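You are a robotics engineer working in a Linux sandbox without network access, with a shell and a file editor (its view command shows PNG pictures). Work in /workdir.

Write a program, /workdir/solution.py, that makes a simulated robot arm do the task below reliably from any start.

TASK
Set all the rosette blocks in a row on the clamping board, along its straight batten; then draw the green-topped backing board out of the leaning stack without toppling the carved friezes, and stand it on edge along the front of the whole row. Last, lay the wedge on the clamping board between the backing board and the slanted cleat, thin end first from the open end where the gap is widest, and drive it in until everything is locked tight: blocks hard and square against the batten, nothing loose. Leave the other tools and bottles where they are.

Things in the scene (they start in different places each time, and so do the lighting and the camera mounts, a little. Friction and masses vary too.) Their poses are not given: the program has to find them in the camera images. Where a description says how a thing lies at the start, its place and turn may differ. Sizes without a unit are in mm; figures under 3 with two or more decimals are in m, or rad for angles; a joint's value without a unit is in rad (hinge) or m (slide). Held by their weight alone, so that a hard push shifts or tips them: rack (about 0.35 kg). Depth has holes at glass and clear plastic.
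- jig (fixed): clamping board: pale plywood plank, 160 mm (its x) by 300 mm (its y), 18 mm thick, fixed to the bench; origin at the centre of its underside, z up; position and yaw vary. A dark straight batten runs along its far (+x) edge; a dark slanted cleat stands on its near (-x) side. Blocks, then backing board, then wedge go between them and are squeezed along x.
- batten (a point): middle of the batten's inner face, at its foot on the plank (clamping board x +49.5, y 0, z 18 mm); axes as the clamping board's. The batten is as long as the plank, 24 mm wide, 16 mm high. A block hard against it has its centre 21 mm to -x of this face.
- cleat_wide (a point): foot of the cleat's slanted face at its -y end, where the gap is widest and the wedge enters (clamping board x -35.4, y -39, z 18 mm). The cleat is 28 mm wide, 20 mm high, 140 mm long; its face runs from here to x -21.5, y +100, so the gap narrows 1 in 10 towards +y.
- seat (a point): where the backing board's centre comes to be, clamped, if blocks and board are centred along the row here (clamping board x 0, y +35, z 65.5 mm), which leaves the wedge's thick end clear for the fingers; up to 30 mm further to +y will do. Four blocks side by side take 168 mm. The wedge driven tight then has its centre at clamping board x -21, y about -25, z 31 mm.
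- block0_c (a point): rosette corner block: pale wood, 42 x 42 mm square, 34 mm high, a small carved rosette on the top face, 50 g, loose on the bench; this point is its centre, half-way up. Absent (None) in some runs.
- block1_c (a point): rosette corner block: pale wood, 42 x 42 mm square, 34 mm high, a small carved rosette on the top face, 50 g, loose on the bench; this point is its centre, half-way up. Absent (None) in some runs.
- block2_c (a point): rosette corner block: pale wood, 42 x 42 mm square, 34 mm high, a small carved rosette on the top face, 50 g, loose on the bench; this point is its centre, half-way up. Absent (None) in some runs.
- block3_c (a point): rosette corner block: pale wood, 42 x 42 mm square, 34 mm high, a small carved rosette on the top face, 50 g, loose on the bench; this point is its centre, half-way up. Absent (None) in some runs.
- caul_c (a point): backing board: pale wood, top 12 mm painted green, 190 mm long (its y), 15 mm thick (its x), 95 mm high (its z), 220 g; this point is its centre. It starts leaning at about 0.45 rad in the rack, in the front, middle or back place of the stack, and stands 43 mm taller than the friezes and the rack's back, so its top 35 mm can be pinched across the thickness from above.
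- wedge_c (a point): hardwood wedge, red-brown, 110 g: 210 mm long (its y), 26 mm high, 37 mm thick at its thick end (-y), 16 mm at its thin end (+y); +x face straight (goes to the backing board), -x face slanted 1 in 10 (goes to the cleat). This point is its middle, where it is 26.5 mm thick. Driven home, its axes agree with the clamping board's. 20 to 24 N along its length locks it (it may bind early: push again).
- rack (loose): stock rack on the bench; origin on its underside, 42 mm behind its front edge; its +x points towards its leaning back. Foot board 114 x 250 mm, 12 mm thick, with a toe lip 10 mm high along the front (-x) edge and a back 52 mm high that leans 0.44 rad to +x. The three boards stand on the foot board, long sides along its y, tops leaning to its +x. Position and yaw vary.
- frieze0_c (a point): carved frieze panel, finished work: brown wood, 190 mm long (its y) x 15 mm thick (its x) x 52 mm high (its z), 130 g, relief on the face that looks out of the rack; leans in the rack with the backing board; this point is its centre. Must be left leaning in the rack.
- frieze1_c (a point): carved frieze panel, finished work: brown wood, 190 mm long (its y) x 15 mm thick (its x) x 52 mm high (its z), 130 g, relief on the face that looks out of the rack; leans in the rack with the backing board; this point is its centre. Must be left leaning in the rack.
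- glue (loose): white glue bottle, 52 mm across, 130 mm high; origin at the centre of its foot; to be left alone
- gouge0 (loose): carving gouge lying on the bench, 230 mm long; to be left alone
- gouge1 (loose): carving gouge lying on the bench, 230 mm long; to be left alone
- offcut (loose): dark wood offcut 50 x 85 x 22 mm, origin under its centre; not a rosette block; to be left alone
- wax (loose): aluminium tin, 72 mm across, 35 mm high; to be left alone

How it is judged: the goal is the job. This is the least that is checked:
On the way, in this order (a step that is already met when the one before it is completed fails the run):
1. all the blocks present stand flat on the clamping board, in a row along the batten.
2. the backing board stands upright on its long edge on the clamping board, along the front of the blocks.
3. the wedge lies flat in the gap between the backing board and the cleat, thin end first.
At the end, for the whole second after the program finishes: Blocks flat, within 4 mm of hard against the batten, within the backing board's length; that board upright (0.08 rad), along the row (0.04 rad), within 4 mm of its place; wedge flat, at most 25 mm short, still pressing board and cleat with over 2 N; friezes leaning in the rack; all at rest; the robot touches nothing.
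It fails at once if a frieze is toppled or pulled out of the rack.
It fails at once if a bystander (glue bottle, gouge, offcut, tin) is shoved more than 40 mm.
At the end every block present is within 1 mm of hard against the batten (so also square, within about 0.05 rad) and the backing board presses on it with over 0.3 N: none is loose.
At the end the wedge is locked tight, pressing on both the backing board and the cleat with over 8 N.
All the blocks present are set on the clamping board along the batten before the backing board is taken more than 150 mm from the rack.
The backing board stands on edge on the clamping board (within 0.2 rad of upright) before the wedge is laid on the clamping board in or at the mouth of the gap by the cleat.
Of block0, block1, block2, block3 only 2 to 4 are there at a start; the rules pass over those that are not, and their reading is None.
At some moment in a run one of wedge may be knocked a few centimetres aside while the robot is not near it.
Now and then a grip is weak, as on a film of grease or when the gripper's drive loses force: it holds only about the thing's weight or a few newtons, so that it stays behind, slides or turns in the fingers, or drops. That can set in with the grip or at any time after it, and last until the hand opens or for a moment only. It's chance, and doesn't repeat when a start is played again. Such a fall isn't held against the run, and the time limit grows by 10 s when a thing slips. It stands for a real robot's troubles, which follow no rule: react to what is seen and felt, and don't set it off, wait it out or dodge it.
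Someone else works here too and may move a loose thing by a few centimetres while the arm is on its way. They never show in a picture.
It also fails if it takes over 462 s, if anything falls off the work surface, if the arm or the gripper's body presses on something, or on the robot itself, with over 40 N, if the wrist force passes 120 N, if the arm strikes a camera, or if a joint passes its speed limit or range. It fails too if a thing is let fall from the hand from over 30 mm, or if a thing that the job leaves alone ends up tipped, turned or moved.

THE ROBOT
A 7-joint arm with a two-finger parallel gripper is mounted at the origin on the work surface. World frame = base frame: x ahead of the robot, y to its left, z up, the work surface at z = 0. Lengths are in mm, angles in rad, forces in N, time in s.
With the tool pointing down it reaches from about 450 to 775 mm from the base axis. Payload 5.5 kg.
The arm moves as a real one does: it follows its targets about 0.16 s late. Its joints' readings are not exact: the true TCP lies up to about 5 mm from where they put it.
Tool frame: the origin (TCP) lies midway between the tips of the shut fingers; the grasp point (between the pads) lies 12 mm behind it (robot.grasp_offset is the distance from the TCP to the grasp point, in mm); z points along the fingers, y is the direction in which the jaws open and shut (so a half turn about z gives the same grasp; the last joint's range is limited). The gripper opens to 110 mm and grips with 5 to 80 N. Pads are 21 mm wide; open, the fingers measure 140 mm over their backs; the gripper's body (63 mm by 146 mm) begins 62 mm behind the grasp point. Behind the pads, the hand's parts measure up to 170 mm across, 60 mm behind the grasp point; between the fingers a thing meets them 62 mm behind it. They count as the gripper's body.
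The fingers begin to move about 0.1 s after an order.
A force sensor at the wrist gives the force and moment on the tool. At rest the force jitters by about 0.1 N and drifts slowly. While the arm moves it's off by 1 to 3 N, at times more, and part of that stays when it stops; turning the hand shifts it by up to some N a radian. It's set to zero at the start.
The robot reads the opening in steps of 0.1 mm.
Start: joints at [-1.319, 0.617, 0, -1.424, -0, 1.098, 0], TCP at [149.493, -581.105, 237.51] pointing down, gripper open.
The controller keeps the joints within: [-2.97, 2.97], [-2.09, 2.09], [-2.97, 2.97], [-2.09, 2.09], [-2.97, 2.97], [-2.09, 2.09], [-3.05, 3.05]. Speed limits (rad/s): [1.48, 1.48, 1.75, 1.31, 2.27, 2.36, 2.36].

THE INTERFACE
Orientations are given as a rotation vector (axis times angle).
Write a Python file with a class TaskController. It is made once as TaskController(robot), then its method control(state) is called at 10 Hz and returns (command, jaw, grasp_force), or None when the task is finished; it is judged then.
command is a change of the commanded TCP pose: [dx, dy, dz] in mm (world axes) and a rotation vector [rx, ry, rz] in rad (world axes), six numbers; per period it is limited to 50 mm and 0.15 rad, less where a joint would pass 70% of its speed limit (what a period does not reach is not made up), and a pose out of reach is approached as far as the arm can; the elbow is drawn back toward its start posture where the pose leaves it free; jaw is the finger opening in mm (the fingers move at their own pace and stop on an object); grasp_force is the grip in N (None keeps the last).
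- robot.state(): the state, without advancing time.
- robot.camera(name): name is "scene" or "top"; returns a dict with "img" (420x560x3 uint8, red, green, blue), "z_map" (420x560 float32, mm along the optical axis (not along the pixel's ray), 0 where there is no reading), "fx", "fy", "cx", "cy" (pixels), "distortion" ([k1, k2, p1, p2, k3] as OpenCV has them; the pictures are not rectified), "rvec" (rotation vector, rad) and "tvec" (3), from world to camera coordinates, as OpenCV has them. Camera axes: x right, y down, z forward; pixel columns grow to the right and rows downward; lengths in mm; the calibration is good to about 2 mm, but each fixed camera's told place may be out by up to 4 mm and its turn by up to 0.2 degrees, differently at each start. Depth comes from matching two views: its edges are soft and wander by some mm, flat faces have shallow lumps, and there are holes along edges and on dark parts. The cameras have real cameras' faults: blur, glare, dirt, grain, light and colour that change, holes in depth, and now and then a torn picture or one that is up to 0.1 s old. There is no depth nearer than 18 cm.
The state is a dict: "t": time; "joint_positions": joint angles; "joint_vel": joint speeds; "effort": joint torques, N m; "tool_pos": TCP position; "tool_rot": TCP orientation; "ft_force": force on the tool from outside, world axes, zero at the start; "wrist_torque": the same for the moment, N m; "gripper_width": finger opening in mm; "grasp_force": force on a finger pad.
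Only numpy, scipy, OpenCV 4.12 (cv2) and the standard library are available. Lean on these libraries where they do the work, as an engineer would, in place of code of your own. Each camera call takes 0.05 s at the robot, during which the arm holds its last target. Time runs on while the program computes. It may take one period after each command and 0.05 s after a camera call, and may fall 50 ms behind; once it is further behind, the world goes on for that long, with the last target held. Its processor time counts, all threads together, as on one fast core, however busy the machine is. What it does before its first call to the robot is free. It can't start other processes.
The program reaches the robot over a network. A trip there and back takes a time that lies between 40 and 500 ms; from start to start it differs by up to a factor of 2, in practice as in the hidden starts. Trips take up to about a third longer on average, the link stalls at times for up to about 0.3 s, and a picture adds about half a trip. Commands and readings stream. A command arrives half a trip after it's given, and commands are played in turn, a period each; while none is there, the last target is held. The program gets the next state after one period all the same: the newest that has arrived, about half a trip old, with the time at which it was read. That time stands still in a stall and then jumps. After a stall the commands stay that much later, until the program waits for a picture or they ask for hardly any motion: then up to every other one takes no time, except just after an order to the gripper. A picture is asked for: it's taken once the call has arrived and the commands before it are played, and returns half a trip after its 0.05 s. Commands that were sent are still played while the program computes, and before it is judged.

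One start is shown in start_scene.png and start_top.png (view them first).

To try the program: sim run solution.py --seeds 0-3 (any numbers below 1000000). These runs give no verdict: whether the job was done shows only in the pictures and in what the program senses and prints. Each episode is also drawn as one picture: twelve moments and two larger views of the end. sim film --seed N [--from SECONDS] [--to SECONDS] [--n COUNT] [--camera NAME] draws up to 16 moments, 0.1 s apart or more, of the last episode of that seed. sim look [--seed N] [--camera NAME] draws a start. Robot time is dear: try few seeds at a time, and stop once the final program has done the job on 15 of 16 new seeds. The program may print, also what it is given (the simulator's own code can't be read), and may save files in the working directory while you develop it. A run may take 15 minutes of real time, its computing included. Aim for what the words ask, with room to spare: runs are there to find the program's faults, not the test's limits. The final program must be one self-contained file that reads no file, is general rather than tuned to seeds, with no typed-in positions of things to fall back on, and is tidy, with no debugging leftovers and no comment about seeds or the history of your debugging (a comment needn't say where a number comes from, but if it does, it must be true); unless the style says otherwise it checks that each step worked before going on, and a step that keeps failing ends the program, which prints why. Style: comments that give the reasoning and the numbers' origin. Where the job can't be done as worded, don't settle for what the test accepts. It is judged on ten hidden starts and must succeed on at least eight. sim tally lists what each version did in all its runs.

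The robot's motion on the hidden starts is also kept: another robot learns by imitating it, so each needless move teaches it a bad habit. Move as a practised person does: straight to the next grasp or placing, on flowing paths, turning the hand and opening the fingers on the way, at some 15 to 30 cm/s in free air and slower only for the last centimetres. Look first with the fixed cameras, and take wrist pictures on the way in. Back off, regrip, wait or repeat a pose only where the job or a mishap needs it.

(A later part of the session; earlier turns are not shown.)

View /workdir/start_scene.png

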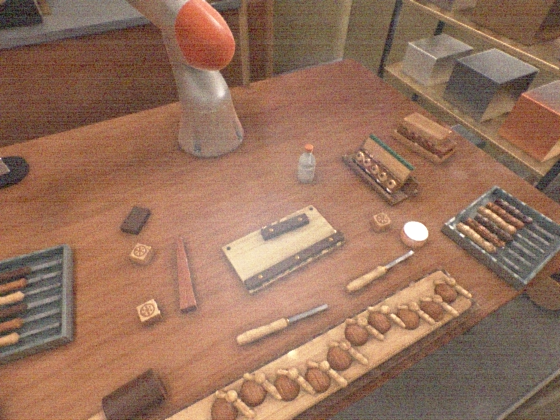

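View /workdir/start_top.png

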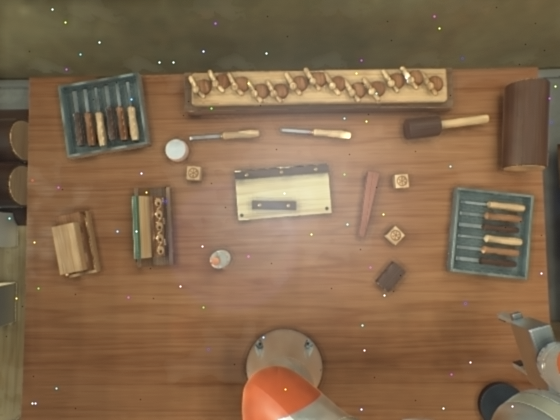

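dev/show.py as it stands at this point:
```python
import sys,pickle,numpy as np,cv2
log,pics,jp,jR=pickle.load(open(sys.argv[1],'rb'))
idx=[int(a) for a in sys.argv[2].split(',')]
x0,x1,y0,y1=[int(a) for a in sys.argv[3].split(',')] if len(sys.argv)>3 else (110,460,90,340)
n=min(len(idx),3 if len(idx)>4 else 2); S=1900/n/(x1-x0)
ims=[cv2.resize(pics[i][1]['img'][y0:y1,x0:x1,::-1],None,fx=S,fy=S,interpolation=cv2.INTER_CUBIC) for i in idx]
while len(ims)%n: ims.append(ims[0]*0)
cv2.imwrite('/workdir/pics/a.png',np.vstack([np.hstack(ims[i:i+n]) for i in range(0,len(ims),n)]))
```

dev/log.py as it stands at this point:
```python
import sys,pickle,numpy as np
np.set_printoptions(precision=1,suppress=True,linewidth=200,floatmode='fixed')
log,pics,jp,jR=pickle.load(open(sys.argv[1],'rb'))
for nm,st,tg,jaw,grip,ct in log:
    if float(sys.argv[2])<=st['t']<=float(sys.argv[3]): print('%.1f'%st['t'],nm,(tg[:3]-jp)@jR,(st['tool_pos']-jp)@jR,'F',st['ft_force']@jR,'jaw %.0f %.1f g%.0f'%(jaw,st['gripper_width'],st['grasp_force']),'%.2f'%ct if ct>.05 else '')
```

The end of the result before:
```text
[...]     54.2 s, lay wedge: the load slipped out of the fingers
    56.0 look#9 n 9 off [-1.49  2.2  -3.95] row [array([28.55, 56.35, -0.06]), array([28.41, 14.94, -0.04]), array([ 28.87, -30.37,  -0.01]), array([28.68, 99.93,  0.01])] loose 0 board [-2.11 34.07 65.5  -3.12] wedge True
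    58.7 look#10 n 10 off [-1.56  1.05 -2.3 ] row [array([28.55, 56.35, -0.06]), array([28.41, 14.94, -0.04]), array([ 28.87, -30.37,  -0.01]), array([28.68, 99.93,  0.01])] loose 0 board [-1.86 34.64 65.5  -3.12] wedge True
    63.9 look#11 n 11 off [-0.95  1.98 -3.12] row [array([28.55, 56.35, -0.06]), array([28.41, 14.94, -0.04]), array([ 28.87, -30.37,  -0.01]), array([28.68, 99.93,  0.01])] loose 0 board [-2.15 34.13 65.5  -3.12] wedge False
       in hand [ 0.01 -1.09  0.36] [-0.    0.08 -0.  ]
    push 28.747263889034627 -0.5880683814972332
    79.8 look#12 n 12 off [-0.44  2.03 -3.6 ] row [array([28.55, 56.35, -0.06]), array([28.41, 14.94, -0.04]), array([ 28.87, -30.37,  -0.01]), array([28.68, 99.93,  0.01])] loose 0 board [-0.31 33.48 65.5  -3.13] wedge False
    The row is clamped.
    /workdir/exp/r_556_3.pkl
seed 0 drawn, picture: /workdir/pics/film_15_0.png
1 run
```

View /workdir/pics/film_15_0.png

```bash
cd /workdir; python3 dev/show.py exp/r_556_3.pkl 6,7,8,10,11,12; python3 dev/log.py exp/r_556_3.pkl 39.5 43.5;python3 dev/log.py exp/r_556_3.pkl 46.5 48.5; python3 dev/log.py exp/r_556_3.pkl 52 54.5; python3 dev/log.py exp/r_556_3.pkl 64 79
```

View /workdir/pics/a.png

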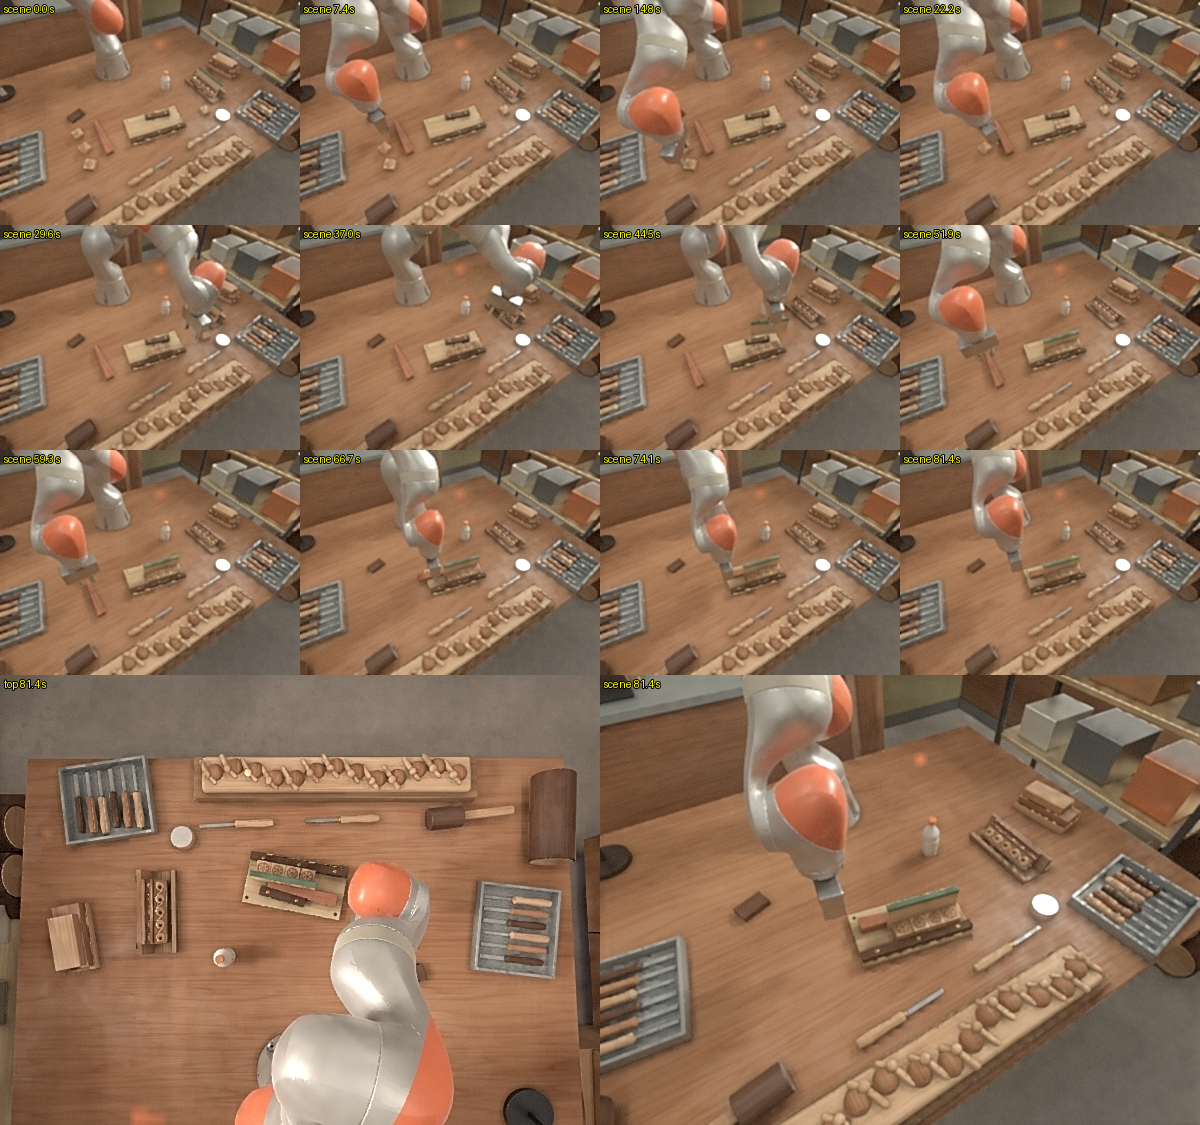

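```text
39.5 draw_board [-162.4  423.0  106.6] [-164.4  437.4  134.7] F [-7.5 -6.7 -1.3] jaw 35 35.0 g0 
39.6 draw_board [-161.5  419.2   98.9] [-164.4  437.4  134.7] F [-7.2 -6.8 -1.1] jaw 35 35.0 g0 
39.7 draw_board [-161.0  416.8   93.9] [-164.4  437.4  134.7] F [-7.6 -6.7 -1.3] jaw 35 35.0 g0 
39.8 draw_board [-160.5  414.6   89.2] [-164.4  437.4  134.7] F [-7.3 -6.6 -1.2] jaw 35 35.0 g0 
39.9 draw_board [-160.3  413.7   87.3] [-164.4  437.2  134.3] F [-7.1 -6.5 -1.0] jaw 35 35.0 g0 
40.0 draw_board [-160.3  413.7   87.3] [-164.4  436.7  133.4] F [-7.8 -6.4 -0.6] jaw 35 35.0 g0 
40.1 draw_board [-160.3  413.7   87.3] [-164.2  434.4  129.0] F [-8.2 -6.3 -1.0] jaw 35 35.0 g0 
40.2 draw_board [-160.3  413.7   87.3] [-163.4  428.6  117.9] F [-8.1 -6.6 -0.7] jaw 0 35.0 g0 
40.3 draw_board [-160.3  413.7   87.3] [-162.8  425.2  110.9] F [-7.7 -6.2 -1.6] jaw 0 35.0 g0 
40.4 draw_board [-160.3  413.7   87.3] [-162.0  421.4  103.2] F [-7.5 -7.0 -1.7] jaw 0 35.0 g0 
40.5 stand_board [-160.6  415.1   90.4] [-161.3  418.2   96.6] F [-7.1 -7.0 -1.1] jaw 0 35.0 g0 0.13
40.6 stand_board [-161.4  418.8   97.9] [-161.0  416.7   93.6] F [-7.2 -6.9 -2.2] jaw 0 35.0 g0 
40.6 stand_board [-162.3  422.5  105.7] [-160.8  415.8   91.8] F [-7.4 -6.9 -2.1] jaw 0 35.0 g0 
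40.7 stand_board [-163.1  426.3  113.5] [-160.5  414.4   88.9] F [-7.5 -7.2 -1.7] jaw 0 35.0 g0 
40.9 stand_board [-163.9  430.1  121.3] [-160.3  413.7   87.5] F [-7.6 -6.5 -1.3] jaw 0 35.0 g0 
41.0 stand_board [-164.8  433.8  129.1] [-160.3  413.7   87.4] F [-7.7 -6.7 -1.4] jaw 0 25.9 g0 
41.1 stand_board [-165.6  437.6  136.8] [-160.3  413.7   87.3] F [-8.1 -6.7 -1.3] jaw 0 14.8 g45 
41.2 stand_board [-166.4  441.1  144.4] [-160.3  413.7   87.5] F [-7.7 -7.0 -3.5] jaw 0 14.8 g45 
41.3 stand_board [-166.7  442.3  148.8] [-160.5  414.4   88.8] F [-7.4 -7.2 -4.2] jaw 0 14.8 g45 
41.4 stand_board [-166.7  442.3  152.2] [-161.0  416.5   93.3] F [-7.0 -6.8 -3.9] jaw 0 14.8 g45 
41.5 stand_board [-166.7  442.3  155.8] [-161.7  420.1  100.6] F [-7.7 -6.6 -4.3] jaw 0 14.8 g45 
41.6 stand_board [-166.7  442.3  159.8] [-162.3  422.8  106.2] F [-7.4 -7.1 -3.2] jaw 0 14.8 g45 
41.7 stand_board [-166.7  442.3  164.0] [-163.1  426.6  113.8] F [-7.7 -7.3 -3.7] jaw 0 14.8 g45 
41.8 stand_board [-165.9  440.4  168.0] [-164.2  431.6  124.2] F [-8.1 -7.1 -3.9] jaw 0 14.8 g45 
41.9 stand_board [-163.2  433.6  170.4] [-165.1  435.3  131.9] F [-7.6 -7.4 -3.1] jaw 0 14.8 g45 
42.0 stand_board [-158.3  421.3  171.4] [-165.7  437.7  137.0] F [-7.4 -6.5 -3.7] jaw 0 14.8 g45 
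42.1 stand_board [-151.2  403.4  171.3] [-166.5  441.4  145.7] F [-7.7 -6.2 -3.2] jaw 0 14.8 g45 
42.2 stand_board [-142.8  382.5  171.1] [-166.5  442.1  149.9] F [-6.7 -5.4 -2.7] jaw 0 14.8 g45 
42.3 stand_board [-134.5  361.5  171.0] [-166.4  442.2  151.8] F [-7.1 -6.8 -3.0] jaw 0 14.8 g45 
42.4 stand_board [-126.1  340.6  170.9] [-166.3  442.3  155.6] F [-7.5 -6.2 -2.7] jaw 0 14.8 g45 
42.5 stand_board [-117.7  319.6  170.8] [-166.4  442.3  159.8] F [-7.7 -7.0 -2.6] jaw 0 14.8 g45 
42.6 stand_board [-109.4  298.6  170.7] [-166.2  441.7  163.2] F [-8.7 -6.6 -2.3] jaw 0 14.8 g45 
42.6 stand_board [-101.0  277.7  170.5] [-165.4  439.8  166.1] F [-7.3 -6.4 -1.7] jaw 0 14.8 g45 
42.8 stand_board [-92.7 256.7 170.4] [-159.5  424.9  170.3] F [-6.8 -5.0 -2.2] jaw 0 14.8 g45 
42.9 stand_board [-84.3 235.8 170.3] [-153.3  409.7  171.0] F [-8.5 -6.2 -2.5] jaw 0 14.8 g45 
43.0 stand_board [-75.9 214.8 170.2] [-145.7  390.9  171.1] F [-7.8 -6.5 -1.3] jaw 0 14.8 g45 
43.1 stand_board [-67.6 193.9 170.0] [-138.3  372.4  171.0] F [-8.4 -7.0 -1.8] jaw 0 14.8 g45 
43.2 stand_board [-59.2 172.9 169.9] [-130.0  351.6  170.9] F [-7.7 -8.2 -0.6] jaw 0 14.8 g45 
43.3 stand_board [-50.9 152.0 169.8] [-122.3  332.5  170.8] F [ -7.3 -11.1  -0.8] jaw 0 14.8 g45 
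43.4 stand_board [-42.5 131.0 169.7] [-115.5  315.2  170.7] F [-7.1 -8.8 -2.8] jaw 0 14.8 g45 
43.5 stand_board [-34.1 110.1 169.5] [-109.6  300.3  170.6] F [-7.0 -9.7 -2.3] jaw 0 14.8 g45 
46.5 stand_board [ 1.7 33.4 95.8] [ -3.9  34.1 146.5] F [ -3.3 -14.4  -1.5] jaw 0 14.9 g12 
46.6 stand_board [ 1.8 33.4 94.7] [ -4.1  33.5 142.7] F [ -2.8 -15.2  -0.7] jaw 0 14.9 g12 
46.7 stand_board [ 1.8 33.4 94.7] [ -4.3  32.9 135.7] F [ -4.1 -14.4  -0.9] jaw 0 14.9 g12 
46.8 stand_board [ 1.8 33.4 94.7] [ -4.1  32.7 126.1] F [ -4.5 -14.9  -0.9] jaw 0 14.9 g12 
46.9 stand_board [ 1.8 33.4 94.7] [ -3.7  32.8 117.3] F [ -3.2 -14.5  -1.9] jaw 36 14.9 g12 
47.0 stand_board [ 1.8 33.4 94.7] [ -3.1  33.0 109.5] F [ -3.6 -14.6  -2.4] jaw 36 14.9 g12 
47.0 stand_board [ 1.8 33.4 94.7] [ -2.6  33.1 106.2] F [ -3.6 -15.4  -2.2] jaw 36 14.9 g12 
47.1 take_wedge [ 1.7 33.3 98.2] [ -1.3  33.2 101.3] F [ -3.6 -15.0  -1.8] jaw 36 14.9 g12 0.28
47.3 take_wedge [  1.6  33.1 108.3] [ 1.1 33.4 96.9] F [ -7.1 -15.8  18.3] jaw 36 15.0 g12 
47.4 take_wedge [  1.5  32.1 118.0] [ 1.3 33.4 96.5] F [ -8.7 -15.7  18.0] jaw 36 15.0 g12 
47.4 take_wedge [  1.1  24.8 125.4] [ 1.5 33.4 95.7] F [ -8.9 -15.7  18.0] jaw 36 15.0 g12 
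47.6 take_wedge [  0.6  10.9 130.1] [ 1.8 33.5 95.1] F [ -5.1 -15.5  -0.7] jaw 36 18.1 g0 
47.7 take_wedge [ -0.1  -8.5 132.6] [ 1.8 33.4 94.7] F [ -3.5 -14.9   0.2] jaw 36 34.0 g0 
47.8 take_wedge [ -0.9 -29.4 133.2] [ 1.7 33.4 94.7] F [ -3.4 -15.1   0.2] jaw 36 35.7 g0 
47.9 take_wedge [ -1.6 -50.4 133.1] [ 1.7 33.4 94.8] F [ -3.1 -14.9  -0.4] jaw 50 35.8 g0 
48.0 take_wedge [ -2.3 -71.3 133.1] [ 1.7 33.3 96.5] F [ -3.0 -14.4  -1.1] jaw 50 36.0 g0 
48.1 take_wedge [ -3.1 -92.2 133.1] [  1.6  32.9 107.2] F [ -3.4 -14.6  -1.0] jaw 50 36.0 g0 
48.2 take_wedge [  -3.8 -113.1  133.0] [  1.5  31.4 114.4] F [ -2.6 -13.8  -0.3] jaw 50 36.0 g0 
48.3 take_wedge [  -4.6 -134.1  133.0] [  1.3  25.6 122.0] F [ -3.5 -13.6   0.5] jaw 50 36.0 g0 
48.4 take_wedge [  -5.3 -155.0  133.0] [  1.0  16.2 126.8] F [ -3.2 -12.8   0.1] jaw 50 36.0 g0 
48.5 take_wedge [  -6.0 -175.9  133.0] [  0.5   0.2 130.5] F [ -3.8 -13.1   0.8] jaw 50 36.0 g0 
52.0 take_wedge [  26.9 -325.5   17.5] [  -0.7 -331.2   96.6] F [-9.0 -6.2  0.6] jaw 50 49.7 g0 
52.1 take_wedge [  26.9 -325.5   11.8] [   7.5 -329.6   89.7] F [-7.7 -5.8  1.3] jaw 50 49.7 g0 
52.2 take_wedge [  26.9 -325.5    9.5] [  15.8 -327.9   80.5] F [-7.4 -4.6 -0.0] jaw 50 49.7 g0 
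52.4 take_wedge [  26.9 -325.5    9.5] [  23.1 -326.4   66.8] F [-7.3 -5.8 -0.2] jaw 50 49.7 g0 
52.5 take_wedge [  26.9 -325.5    9.5] [  25.6 -325.8   56.3] F [-7.5 -6.2  1.7] jaw 50 49.7 g0 
52.5 take_wedge [  26.9 -325.5    9.5] [  26.4 -325.7   48.4] F [-7.3 -6.6  0.4] jaw 0 49.7 g0 
52.6 take_wedge [  26.9 -325.5    9.5] [  26.7 -325.6   37.8] F [-7.1 -6.1  0.1] jaw 0 49.7 g0 
52.6 take_wedge [  26.9 -325.5    9.5] [  26.8 -325.6   36.9] F [-7.3 -6.0  0.2] jaw 0 49.7 g0 
52.7 lay_wedge [  26.9 -325.5   12.8] [  26.8 -325.6   27.4] F [-7.4 -5.2 -0.4] jaw 0 49.7 g0 0.09
53.0 lay_wedge [  26.9 -325.5   22.9] [  26.8 -325.5   13.6] F [-7.5 -6.2  0.2] jaw 0 49.7 g0 
53.1 lay_wedge [  26.8 -325.5   35.5] [  26.8 -325.5   10.8] F [-7.5 -5.8 -0.2] jaw 0 49.7 g0 
53.2 lay_wedge [  26.0 -323.9   45.0] [  26.8 -325.5    9.8] F [-7.6 -5.8  0.4] jaw 0 49.7 g0 
53.3 lay_wedge [  24.0 -319.9   52.0] [  26.8 -325.5    9.6] F [-7.6 -5.8  0.1] jaw 0 42.9 g0 
53.3 lay_wedge [  21.0 -313.8   56.0] [  26.8 -325.5    9.5] F [-8.1 -5.3  2.1] jaw 0 28.9 g45 
53.4 lay_wedge [  17.5 -306.7   57.4] [  26.9 -325.5    9.5] F [-8.3 -5.0  2.4] jaw 0 28.9 g45 
53.5 lay_wedge [  13.9 -299.6   57.4] [  26.8 -325.5    9.6] F [-8.3 -5.6 -0.9] jaw 0 28.9 g34 
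53.6 lay_wedge [  10.4 -292.6   57.4] [  26.7 -325.5   11.2] F [-8.2 -6.0 -2.5] jaw 0 29.1 g8 
53.7 lay_wedge [   6.9 -285.5   57.3] [  26.7 -325.5   19.9] F [-8.1 -5.8 -1.5] jaw 0 28.3 g8 
53.8 lay_wedge [   4.4 -280.6   57.3] [  26.7 -325.3   31.2] F [-7.8 -6.5 -0.2] jaw 0 16.1 g0 
53.9 lay_wedge [   3.0 -277.7   57.3] [  26.1 -324.0   40.9] F [-7.0 -6.1  0.2] jaw 0 2.0 g0 
54.1 lay_wedge [   2.5 -276.7   57.3] [  24.4 -320.6   49.8] F [-6.6 -6.0  0.2] jaw 0 0.5 g0 
54.2 lay_wedge [   2.5 -276.7   57.3] [  22.4 -316.5   53.5] F [-7.3 -6.0 -0.0] jaw 0 0.5 g0 
54.3 lay_wedge [   2.5 -276.7   57.3] [  19.4 -310.5   55.9] F [-5.8 -4.2  0.9] jaw 0 0.5 g0 
54.4 lay_wedge [   2.5 -276.7   57.3] [  16.9 -305.5   56.7] F [-6.1 -3.2  0.1] jaw 0 0.5 g0 
54.5 lay_wedge [   2.5 -276.7   57.3] [  13.0 -297.6   57.2] F [-6.8 -2.6 -0.9] jaw 0 0.5 g0 
64.0 lay_wedge [ -28.0 -201.1   42.1] [ -28.8 -213.7   57.5] F [ 3.7 -0.8 -1.1] jaw 0 28.9 g45 
64.1 lay_wedge [ -27.6 -192.5   36.7] [ -28.8 -213.7   57.5] F [ 3.8 -0.9 -1.0] jaw 0 28.9 g45 
64.3 lay_wedge [ -27.1 -182.3   33.6] [ -28.8 -213.7   57.5] F [ 3.6 -1.1 -1.1] jaw 0 28.9 g45 
64.3 lay_wedge [ -26.5 -171.7   31.6] [ -28.8 -213.7   57.5] F [ 3.6 -1.1 -1.1] jaw 0 28.9 g45 
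64.4 lay_wedge [ -26.1 -163.5   30.7] [ -28.8 -213.7   57.5] F [ 3.7 -1.0 -1.2] jaw 0 28.9 g45 
64.5 lay_wedge [ -25.7 -155.9   30.3] [ -28.8 -213.6   57.4] F [ 3.7 -1.1 -0.8] jaw 0 29.1 g24 
64.7 lay_wedge [ -25.3 -148.4   30.0] [ -28.5 -210.6   53.4] F [ 4.0 -1.6 -0.3] jaw 0 29.1 g24 
64.8 lay_wedge [ -24.9 -140.8   29.7] [ -28.3 -206.6   48.3] F [ 3.6 -0.9 -0.8] jaw 0 29.1 g24 
64.9 lay_wedge [ -24.5 -133.2   29.4] [ -28.0 -200.5   42.5] F [ 3.8 -1.3 -0.6] jaw 0 29.1 g24 
65.0 lay_wedge [ -24.1 -125.6   29.1] [ -27.7 -192.6   37.8] F [ 3.5 -1.0 -0.4] jaw 0 29.1 g24 
65.0 lay_wedge [ -23.7 -118.8   28.9] [ -27.5 -189.6   36.5] F [ 3.0 -1.3 -1.3] jaw 0 29.1 g24 
65.0 lay_wedge [ -23.6 -115.5   28.5] [ -27.3 -186.4   35.4] F [ 3.3 -1.2 -0.9] jaw 0 29.1 g24 
65.1 lay_wedge [ -23.4 -112.5   28.1] [ -26.7 -176.5   32.9] F [ 3.5 -1.4 -0.8] jaw 0 29.1 g24 
65.3 lay_wedge [ -23.2 -109.6   27.7] [ -25.9 -160.2   30.6] F [ 3.7 -1.4  0.0] jaw 0 29.1 g24 
65.4 lay_wedge [ -23.1 -107.6   27.4] [ -25.7 -155.7   30.4] F [ 3.9 -0.3 -1.4] jaw 0 29.1 g24 
65.5 lay_wedge [ -23.1 -107.6   27.4] [ -25.3 -148.4   30.0] F [ 4.2 -0.9 -0.5] jaw 0 29.1 g24 
65.6 lay_wedge [ -23.1 -107.6   27.4] [ -25.0 -142.8   29.8] F [ 3.8 -1.2  0.0] jaw 0 29.1 g24 
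65.8 lay_wedge [ -23.1 -107.6   27.4] [ -24.2 -128.5   29.2] F [ 4.2 -1.3 -0.7] jaw 60 29.1 g24 
65.8 lay_wedge [ -23.1 -107.6   27.4] [ -24.0 -123.3   29.0] F [ 4.2 -0.0 -0.0] jaw 60 29.1 g24 
65.9 lay_wedge [ -23.1 -107.6   27.4] [ -23.8 -119.0   28.7] F [ 3.3 -0.1 -1.1] jaw 60 29.1 g24 
66.0 drive_wedge [ -23.3 -110.6   27.4] [ -23.6 -116.1   28.5] F [ 3.9 -0.3 -1.0] jaw 60 29.1 g24 
66.1 drive_wedge [ -23.6 -119.5   27.4] [ -23.5 -113.7   28.2] F [ 3.8 -1.2 -0.6] jaw 60 29.1 g24 
66.2 drive_wedge [ -24.2 -133.7   27.4] [ -23.2 -110.4   27.9] F [ 3.0 -5.4  9.0] jaw 60 29.1 g24 
66.3 drive_wedge [ -24.9 -148.7   27.3] [ -22.9 -109.1   27.8] F [ 2.9 -6.7 13.5] jaw 60 29.1 g24 
66.4 drive_wedge [ -25.5 -163.7   27.3] [ -22.8 -108.6   27.8] F [ 2.9 -7.4 15.0] jaw 60 29.1 g24 
66.6 drive_wedge [ -26.1 -178.8   27.3] [ -23.0 -107.8   27.5] F [ 3.4 -0.8 -0.2] jaw 60 40.7 g0 
66.7 drive_wedge [ -26.7 -193.2   27.3] [ -23.1 -107.6   27.4] F [ 3.8 -1.0  0.4] jaw 60 57.2 g0 
66.8 drive_wedge [ -27.2 -203.8   27.2] [ -23.1 -107.6   27.4] F [ 3.8 -0.8  0.2] jaw 60 59.6 g0 
66.8 drive_wedge [ -27.4 -210.1   27.2] [ -23.2 -108.0   27.4] F [ 3.7 -0.4  0.5] jaw 60 59.9 g0 
66.9 drive_wedge [ -27.5 -212.3   27.2] [ -23.3 -110.7   27.4] F [3.2 1.1 0.4] jaw 60 60.0 g0 
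67.0 drive_wedge [ -27.5 -212.3   27.2] [ -23.6 -118.8   27.4] F [4.1 0.2 0.6] jaw 0 60.0 g0 
67.1 drive_wedge [ -27.5 -212.3   27.2] [ -24.0 -130.7   27.4] F [ 4.3 -0.0  0.2] jaw 0 60.0 g0 
67.3 drive_wedge [ -27.5 -212.3   27.2] [ -24.7 -148.5   27.3] F [ 3.2 -0.1  1.1] jaw 0 60.0 g0 
67.4 drive_wedge [ -27.5 -212.3   27.2] [ -25.3 -163.3   27.3] F [ 3.6 -0.5 -0.2] jaw 0 60.0 g0 
67.5 drive_wedge [ -27.5 -212.3   27.2] [ -25.9 -178.1   27.3] F [ 3.6 -1.4  0.4] jaw 0 60.0 g0 
67.5 drive_wedge [ -27.4 -210.4   27.2] [ -26.3 -188.3   27.3] F [ 3.7 -1.3 -0.3] jaw 0 60.0 g0 
67.6 drive_wedge [ -27.2 -207.5   27.2] [ -26.9 -199.5   27.2] F [ 3.6 -1.2 -0.1] jaw 0 60.0 g0 
67.8 drive_wedge [ -27.0 -204.7   27.2] [ -27.3 -208.4   27.2] F [ 3.4 -1.4 -0.1] jaw 0 60.0 g0 
67.9 drive_wedge [ -26.8 -201.8   27.2] [ -27.5 -211.1   27.2] F [ 3.5 -0.6  0.1] jaw 0 48.4 g0 
68.0 drive_wedge [ -26.6 -199.0   27.2] [ -27.5 -211.9   27.2] F [ 3.3 -0.9  0.3] jaw 0 12.5 g0 
68.0 drive_wedge [ -26.4 -196.2   27.2] [ -27.5 -212.1   27.2] F [ 3.3 -0.7  0.1] jaw 0 3.1 g0 
68.1 drive_wedge [ -26.2 -193.3   27.2] [ -27.5 -212.2   27.2] F [ 3.2 -0.6  0.0] jaw 0 0.5 g0 
68.2 drive_wedge [ -26.0 -190.5   27.2] [ -27.5 -212.2   27.2] F [ 3.2 -0.7  0.2] jaw 0 0.5 g0 
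68.3 drive_wedge [ -25.8 -187.7   27.2] [ -27.5 -212.2   27.2] F [ 3.2 -0.9  0.1] jaw 0 0.5 g0 
68.4 drive_wedge [ -25.6 -184.8   27.2] [ -27.4 -210.6   27.2] F [ 3.4 -0.8 -0.5] jaw 0 0.5 g0 
68.6 drive_wedge [ -25.4 -182.0   27.2] [ -27.2 -207.2   27.2] F [ 3.6 -1.2  0.1] jaw 0 0.5 g0 
68.7 drive_wedge [ -25.2 -179.1   27.2] [ -27.0 -204.5   27.2] F [ 3.7 -0.9  0.2] jaw 0 0.5 g0 
68.8 drive_wedge [ -25.1 -177.2   27.2] [ -26.8 -201.7   27.2] F [ 3.5 -1.0  0.2] jaw 0 0.5 g0 
68.9 drive_wedge [ -25.1 -176.5   27.2] [ -26.6 -198.6   27.2] F [ 2.9 -0.7 -0.0] jaw 0 0.5 g0 
69.0 drive_wedge [ -25.1 -175.8   27.2] [ -26.4 -196.1   27.2] F [ 2.9 -1.0 -0.1] jaw 0 0.5 g0 
69.0 drive_wedge [ -25.1 -175.1   27.2] [ -26.4 -196.1   27.2] F [ 2.9 -1.0 -0.1] jaw 0 0.5 g0 
69.0 drive_wedge [ -25.1 -174.4   27.2] [ -26.2 -193.9   27.2] F [ 2.8 -0.9 -0.2] jaw 0 0.5 g0 
69.2 drive_wedge [ -25.1 -173.7   27.2] [ -26.0 -189.9   27.2] F [ 3.3 -1.4  0.2] jaw 0 0.5 g0 
69.3 drive_wedge [ -25.1 -173.0   27.2] [ -25.8 -187.1   27.2] F [ 2.8 -1.0 -0.1] jaw 0 0.5 g0 
69.5 drive_wedge [ -25.1 -172.3   27.2] [ -25.4 -182.1   27.2] F [ 3.8 -0.8  0.1] jaw 0 0.5 g0 
69.5 drive_wedge [ -25.1 -171.6   27.2] [ -25.2 -179.9   27.2] F [ 3.2 -1.2 -0.2] jaw 0 0.5 g0 
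69.7 drive_wedge [ -25.1 -170.9   27.2] [ -25.1 -177.7   27.2] F [ 3.4 -1.0  0.1] jaw 0 0.5 g0 
69.8 drive_wedge [ -25.1 -170.2   27.2] [ -25.1 -176.7   27.2] F [ 3.5 -1.0  0.1] jaw 0 0.5 g0 
69.8 drive_wedge [ -25.1 -169.5   27.2] [ -25.1 -176.4   27.2] F [ 3.5 -1.4 -0.2] jaw 0 0.5 g0 
69.9 drive_wedge [ -25.1 -168.8   27.2] [ -25.1 -175.6   27.2] F [ 3.8 -1.1  0.4] jaw 0 0.5 g0 
70.1 drive_wedge [ -25.1 -168.1   27.2] [ -25.1 -174.4   27.2] F [ 3.4 -1.2 -0.2] jaw 0 0.5 g0 
70.1 drive_wedge [ -25.1 -167.4   27.2] [ -25.1 -174.1   27.2] F [ 3.5 -1.0 -0.1] jaw 0 0.5 g0 
70.1 drive_wedge [ -25.1 -166.7   27.2] [ -25.1 -173.9   27.2] F [ 3.6 -1.1 -0.1] jaw 0 0.5 g0 
70.2 drive_wedge [ -25.1 -166.0   27.2] [ -25.1 -173.2   27.2] F [ 3.5 -1.7  0.4] jaw 0 0.5 g0 
70.5 drive_wedge [ -25.1 -165.3   27.2] [ -25.1 -171.8   27.2] F [ 3.3 -1.0  0.2] jaw 0 0.5 g0 
70.5 drive_wedge [ -25.1 -164.6   27.2] [ -25.1 -171.2   27.2] F [ 3.5 -1.1  0.1] jaw 0 0.5 g0 
70.7 drive_wedge [ -25.1 -163.9   27.2] [ -25.1 -170.4   27.2] F [ 3.2 -1.2  0.3] jaw 0 0.5 g0 
70.8 drive_wedge [ -25.1 -163.2   27.2] [ -25.1 -169.7   27.2] F [ 3.3 -1.3  0.1] jaw 0 0.5 g0 
70.8 drive_wedge [ -25.1 -162.5   27.2] [ -25.1 -169.3   27.2] F [ 3.1 -1.4  0.2] jaw 0 0.5 g0 
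70.9 drive_wedge [ -25.1 -161.8   27.2] [ -25.1 -168.6   27.2] F [ 3.6 -1.3 -0.0] jaw 0 0.5 g0 
71.1 drive_wedge [ -25.1 -161.1   27.2] [ -25.1 -167.5   27.2] F [ 3.4 -1.3 -0.1] jaw 0 0.5 g0 
71.1 drive_wedge [ -25.1 -160.4   27.2] [ -25.1 -166.9   27.2] F [ 2.9 -1.3 -0.1] jaw 0 0.5 g0 
71.2 drive_wedge [ -25.1 -159.7   27.2] [ -25.1 -166.2   27.2] F [ 3.2 -1.2 -0.1] jaw 0 0.5 g0 
71.4 drive_wedge [ -25.1 -159.0   27.2] [ -25.1 -165.4   27.2] F [ 3.0 -1.1  0.0] jaw 0 0.5 g0 
71.5 drive_wedge [ -25.1 -158.3   27.2] [ -25.1 -164.6   27.2] F [ 3.5 -1.1  0.1] jaw 0 0.5 g0 
71.6 drive_wedge [ -25.1 -157.6   27.2] [ -25.1 -163.9   27.2] F [ 3.5 -1.4  0.1] jaw 0 0.5 g0 
71.7 drive_wedge [ -25.1 -156.9   27.2] [ -25.1 -163.2   27.2] F [ 3.4 -1.3  0.0] jaw 0 0.5 g0 
71.8 drive_wedge [ -25.1 -156.2   27.2] [ -25.1 -162.5   27.2] F [ 3.4 -1.3  0.0] jaw 0 0.5 g0 
71.9 drive_wedge [ -25.1 -155.5   27.2] [ -25.1 -161.8   27.2] F [ 3.4 -1.6  0.0] jaw 0 0.5 g0 
72.0 drive_wedge [ -25.1 -154.8   27.2] [ -25.1 -161.1   27.2] F [ 3.4 -1.4 -0.1] jaw 0 0.5 g0 
72.1 drive_wedge [ -25.1 -154.1   27.2] [ -25.1 -160.4   27.2] F [ 3.3 -2.2  0.1] jaw 0 0.5 g1 
72.2 drive_wedge [ -25.1 -153.4   27.2] [ -25.1 -159.7   27.2] F [ 3.3 -2.0  0.1] jaw 0 0.5 g1 
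72.3 drive_wedge [ -25.1 -152.7   27.2] [ -25.1 -159.1   27.2] F [ 3.5 -2.0  0.1] jaw 0 0.5 g1 
72.3 drive_wedge [ -25.1 -152.0   27.2] [ -25.1 -158.7   27.2] F [ 3.3 -1.8 -0.1] jaw 0 0.5 g1 
72.4 drive_wedge [ -25.1 -151.3   27.2] [ -25.1 -158.0   27.2] F [ 3.5 -2.1 -0.3] jaw 0 0.5 g1 
72.6 drive_wedge [ -25.1 -150.6   27.2] [ -25.1 -157.0   27.2] F [ 3.2 -1.7  0.1] jaw 0 0.5 g1 
72.6 drive_wedge [ -25.1 -149.9   27.2] [ -25.1 -156.7   27.2] F [ 3.2 -2.1 -0.0] jaw 0 0.5 g1 
72.7 drive_wedge [ -25.1 -149.2   27.2] [ -25.1 -156.0   27.2] F [ 3.2 -2.1  0.2] jaw 0 0.5 g1 
72.9 drive_wedge [ -25.1 -148.5   27.2] [ -25.1 -154.9   27.2] F [ 3.1 -2.0 -0.1] jaw 0 0.5 g1 
73.0 drive_wedge [ -25.1 -147.8   27.2] [ -25.1 -154.2   27.2] F [ 3.1 -2.0 -0.2] jaw 0 0.5 g1 
73.1 drive_wedge [ -25.1 -147.6   27.2] [ -25.1 -153.5   27.2] F [ 3.5 -1.7 -0.1] jaw 0 0.5 g1 
73.1 drive_wedge [ -25.1 -147.3   27.2] [ -25.1 -153.0   27.2] F [ 3.0 -1.9 -0.2] jaw 0 0.5 g1 
73.2 drive_wedge [ -25.1 -147.1   27.2] [ -25.1 -152.3   27.2] F [ 3.0 -2.1  0.1] jaw 0 0.5 g1 
73.3 drive_wedge [ -25.1 -146.8   27.2] [ -25.1 -151.9   27.2] F [ 3.3 -1.8  0.1] jaw 0 0.5 g1 
73.4 drive_wedge [ -25.1 -146.6   27.2] [ -25.1 -151.2   27.2] F [ 3.3 -2.4 -0.3] jaw 0 0.5 g1 
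73.5 drive_wedge [ -25.1 -146.3   27.2] [ -25.1 -150.1   27.2] F [ 3.3 -2.2 -0.2] jaw 0 0.5 g1 
73.7 drive_wedge [ -25.1 -146.1   27.2] [ -25.1 -149.3   27.2] F [ 3.2 -1.8  0.2] jaw 0 0.5 g1 
73.8 drive_wedge [ -25.1 -145.8   27.2] [ -25.1 -148.7   27.2] F [ 3.2 -1.5 -0.0] jaw 0 0.5 g1 
73.8 drive_wedge [ -25.1 -145.6   27.2] [ -25.1 -148.1   27.2] F [ 3.1 -1.5 -0.0] jaw 0 0.5 g1 
74.0 drive_wedge [ -25.1 -145.3   27.2] [ -25.1 -147.7   27.2] F [ 3.1 -2.0  0.1] jaw 0 0.5 g1 
74.1 drive_wedge [ -25.1 -145.1   27.2] [ -25.1 -147.5   27.2] F [ 3.3 -1.9 -0.0] jaw 0 0.5 g1 
74.1 drive_wedge [ -25.1 -144.8   27.2] [ -25.1 -147.3   27.2] F [ 3.4 -1.7  0.1] jaw 0 0.5 g1 
74.2 drive_wedge [ -25.1 -144.6   27.2] [ -25.1 -147.0   27.2] F [ 3.0 -2.1  0.0] jaw 0 0.5 g1 
74.4 drive_wedge [ -25.1 -144.3   27.2] [ -25.1 -146.7   27.2] F [ 3.0 -2.1 -0.2] jaw 0 0.5 g1 
74.4 drive_wedge [ -25.1 -144.1   27.2] [ -25.1 -146.6   27.2] F [ 3.1 -2.3 -0.0] jaw 0 0.5 g1 
74.5 drive_wedge [ -25.1 -143.8   27.2] [ -25.1 -146.3   27.2] F [ 2.8 -1.8  0.3] jaw 0 0.5 g1 
74.6 drive_wedge [ -25.1 -143.6   27.2] [ -25.1 -146.0   27.2] F [ 3.2 -1.9  0.1] jaw 0 0.5 g1 
74.7 drive_wedge [ -25.1 -143.3   27.2] [ -25.1 -145.8   27.2] F [ 3.3 -2.0 -0.1] jaw 0 0.5 g1 
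74.8 drive_wedge [ -25.1 -143.1   27.2] [ -25.1 -145.5   27.2] F [ 3.1 -2.3 -0.0] jaw 0 0.5 g1 
75.0 drive_wedge [ -25.1 -142.8   27.2] [ -25.1 -145.2   27.2] F [ 2.9 -2.2 -0.1] jaw 0 0.5 g1 
75.1 drive_wedge [ -25.1 -142.6   27.2] [ -25.1 -144.9   27.2] F [ 3.0 -2.3  0.0] jaw 0 0.5 g1 
75.2 drive_wedge [ -25.1 -142.3   27.2] [ -25.1 -144.7   27.2] F [ 3.1 -2.2 -0.1] jaw 0 0.5 g1 
75.2 drive_wedge [ -25.1 -142.1   27.2] [ -25.1 -144.5   27.2] F [ 2.9 -2.1 -0.1] jaw 0 0.5 g1 
75.3 drive_wedge [ -25.1 -141.8   27.2] [ -25.1 -144.3   27.2] F [ 3.2 -2.2 -0.2] jaw 0 0.5 g1 
75.4 drive_wedge [ -25.1 -141.6   27.2] [ -25.1 -144.0   27.2] F [ 3.0 -2.1  0.1] jaw 0 0.5 g1 
75.5 drive_wedge [ -25.1 -141.3   27.2] [ -25.1 -143.8   27.2] F [ 3.1 -2.1 -0.1] jaw 0 0.5 g1 
75.6 drive_wedge [ -25.1 -141.1   27.2] [ -25.1 -143.6   27.2] F [ 3.1 -2.4  0.2] jaw 0 0.5 g1 
75.7 drive_wedge [ -25.1 -140.8   27.2] [ -25.1 -143.3   27.2] F [ 3.0 -2.3  0.0] jaw 0 0.5 g1 
75.9 drive_wedge [ -25.1 -140.6   27.2] [ -25.1 -143.0   27.2] F [ 3.3 -2.2  0.2] jaw 0 0.5 g1 
76.0 drive_wedge [ -25.1 -140.3   27.2] [ -25.1 -142.7   27.2] F [ 3.1 -2.6 -0.1] jaw 0 0.5 g1 
76.1 drive_wedge [ -25.1 -140.1   27.2] [ -25.1 -142.5   27.2] F [ 3.4 -2.9 -0.0] jaw 0 0.5 g1 
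76.1 drive_wedge [ -25.1 -139.8   27.2] [ -25.0 -142.3   27.2] F [ 3.4 -4.3 -0.3] jaw 0 0.5 g2 
76.2 drive_wedge [ -25.1 -139.6   27.2] [ -25.0 -142.3   27.2] F [ 3.2 -6.6 -0.5] jaw 0 0.5 g3 
76.3 drive_wedge [ -25.1 -139.6   27.2] [ -25.1 -142.2   27.2] F [ 3.2 -9.1 -0.3] jaw 0 0.5 g4 
76.5 drive_wedge [ -25.1 -139.6   27.2] [ -25.0 -142.1   27.2] F [  3.3 -12.1  -0.5] jaw 0 0.5 g6 
76.6 drive_wedge [ -25.1 -139.6   27.2] [ -25.0 -142.0   27.2] F [  3.3 -14.4  -0.5] jaw 0 0.5 g7 
76.6 drive_wedge [ -25.1 -139.6   27.2] [ -25.0 -142.0   27.2] F [  3.1 -16.3  -0.3] jaw 0 0.5 g8 
76.7 drive_wedge [ -25.1 -139.6   27.2] [ -25.0 -141.9   27.2] F [  3.3 -18.3  -0.5] jaw 0 0.5 g9 
76.8 drive_wedge [ -25.1 -139.6   27.2] [ -25.0 -141.8   27.2] F [  3.2 -20.4  -0.3] jaw 0 0.5 g10 
77.0 drive_wedge [ -25.1 -139.6   27.2] [ -25.0 -141.7   27.2] F [  3.2 -24.8  -0.2] jaw 0 0.5 g12 
77.0 drive_wedge [ -25.1 -139.6   27.2] [ -25.0 -141.7   27.2] F [  3.1 -27.0  -0.4] jaw 0 0.5 g13 
77.1 drive_wedge [ -25.1 -139.6   27.2] [ -25.0 -141.6   27.3] F [  2.9 -26.9  -0.2] jaw 0 0.5 g13 
77.2 drive_wedge [ -25.1 -139.6   27.2] [ -25.0 -141.6   27.2] F [  3.0 -28.0  -0.3] jaw 0 0.5 g14 
77.3 drive_wedge [ -25.1 -139.6   27.2] [ -25.0 -141.6   27.3] F [  3.0 -28.9  -0.3] jaw 0 0.5 g14 
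77.4 drive_wedge [ -25.1 -143.0   27.2] [ -25.1 -141.7   27.2] F [  3.1 -29.5  -0.4] jaw 0 0.5 g14 
77.5 drive_wedge [ -25.1 -148.9   27.4] [ -25.1 -141.7   27.2] F [  2.9 -29.5  -0.3] jaw 0 0.5 g14 
77.6 drive_wedge [ -25.1 -154.4   30.7] [ -25.1 -141.6   27.2] F [  2.9 -29.5  -0.3] jaw 0 0.5 g14 
77.8 drive_wedge [ -25.1 -159.1   42.0] [ -25.1 -141.7   27.3] F [  3.0 -29.5  -0.4] jaw 0 0.5 g14 
77.9 drive_wedge [ -25.1 -165.8   59.9] [ -25.1 -141.7   27.2] F [  3.2 -29.5  -0.4] jaw 0 0.5 g14 
78.0 drive_wedge [ -25.0 -173.5   80.4] [ -25.1 -141.7   27.2] F [  3.0 -29.5  -0.3] jaw 0 0.5 g14 
78.0 drive_wedge [ -25.0 -179.5   96.5] [ -25.1 -141.7   27.2] F [  2.9 -29.7  -0.3] jaw 0 0.5 g14 
78.0 drive_wedge [ -25.0 -183.8  108.0] [ -25.1 -141.7   27.2] F [  2.9 -29.7  -0.3] jaw 0 0.5 g14 
78.1 drive_wedge [ -25.0 -186.4  114.9] [ -25.1 -141.7   27.2] F [  2.8 -26.6  -0.2] jaw 0 0.5 g13 
78.4 drive_wedge [ -25.0 -187.2  117.2] [ -25.1 -146.4   27.6] F [3.0 0.1 0.1] jaw 0 0.5 g0 
78.4 drive_wedge [ -25.0 -187.2  117.2] [ -25.1 -150.2   29.1] F [ 3.0 -0.7 -1.2] jaw 0 0.5 g0 
78.6 drive_wedge [ -25.0 -187.2  117.2] [ -25.2 -157.1   39.2] F [ 3.2 -0.7 -0.4] jaw 0 0.5 g0 
78.7 drive_wedge [ -25.0 -187.2  117.2] [ -25.0 -163.2   53.7] F [ 3.3  0.3 -1.4] jaw 0 0.5 g0 
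78.8 drive_wedge [ -25.0 -187.2  117.2] [ -24.8 -169.0   68.6] F [ 3.0 -0.1  0.8] jaw 0 0.5 g0 0.07
```

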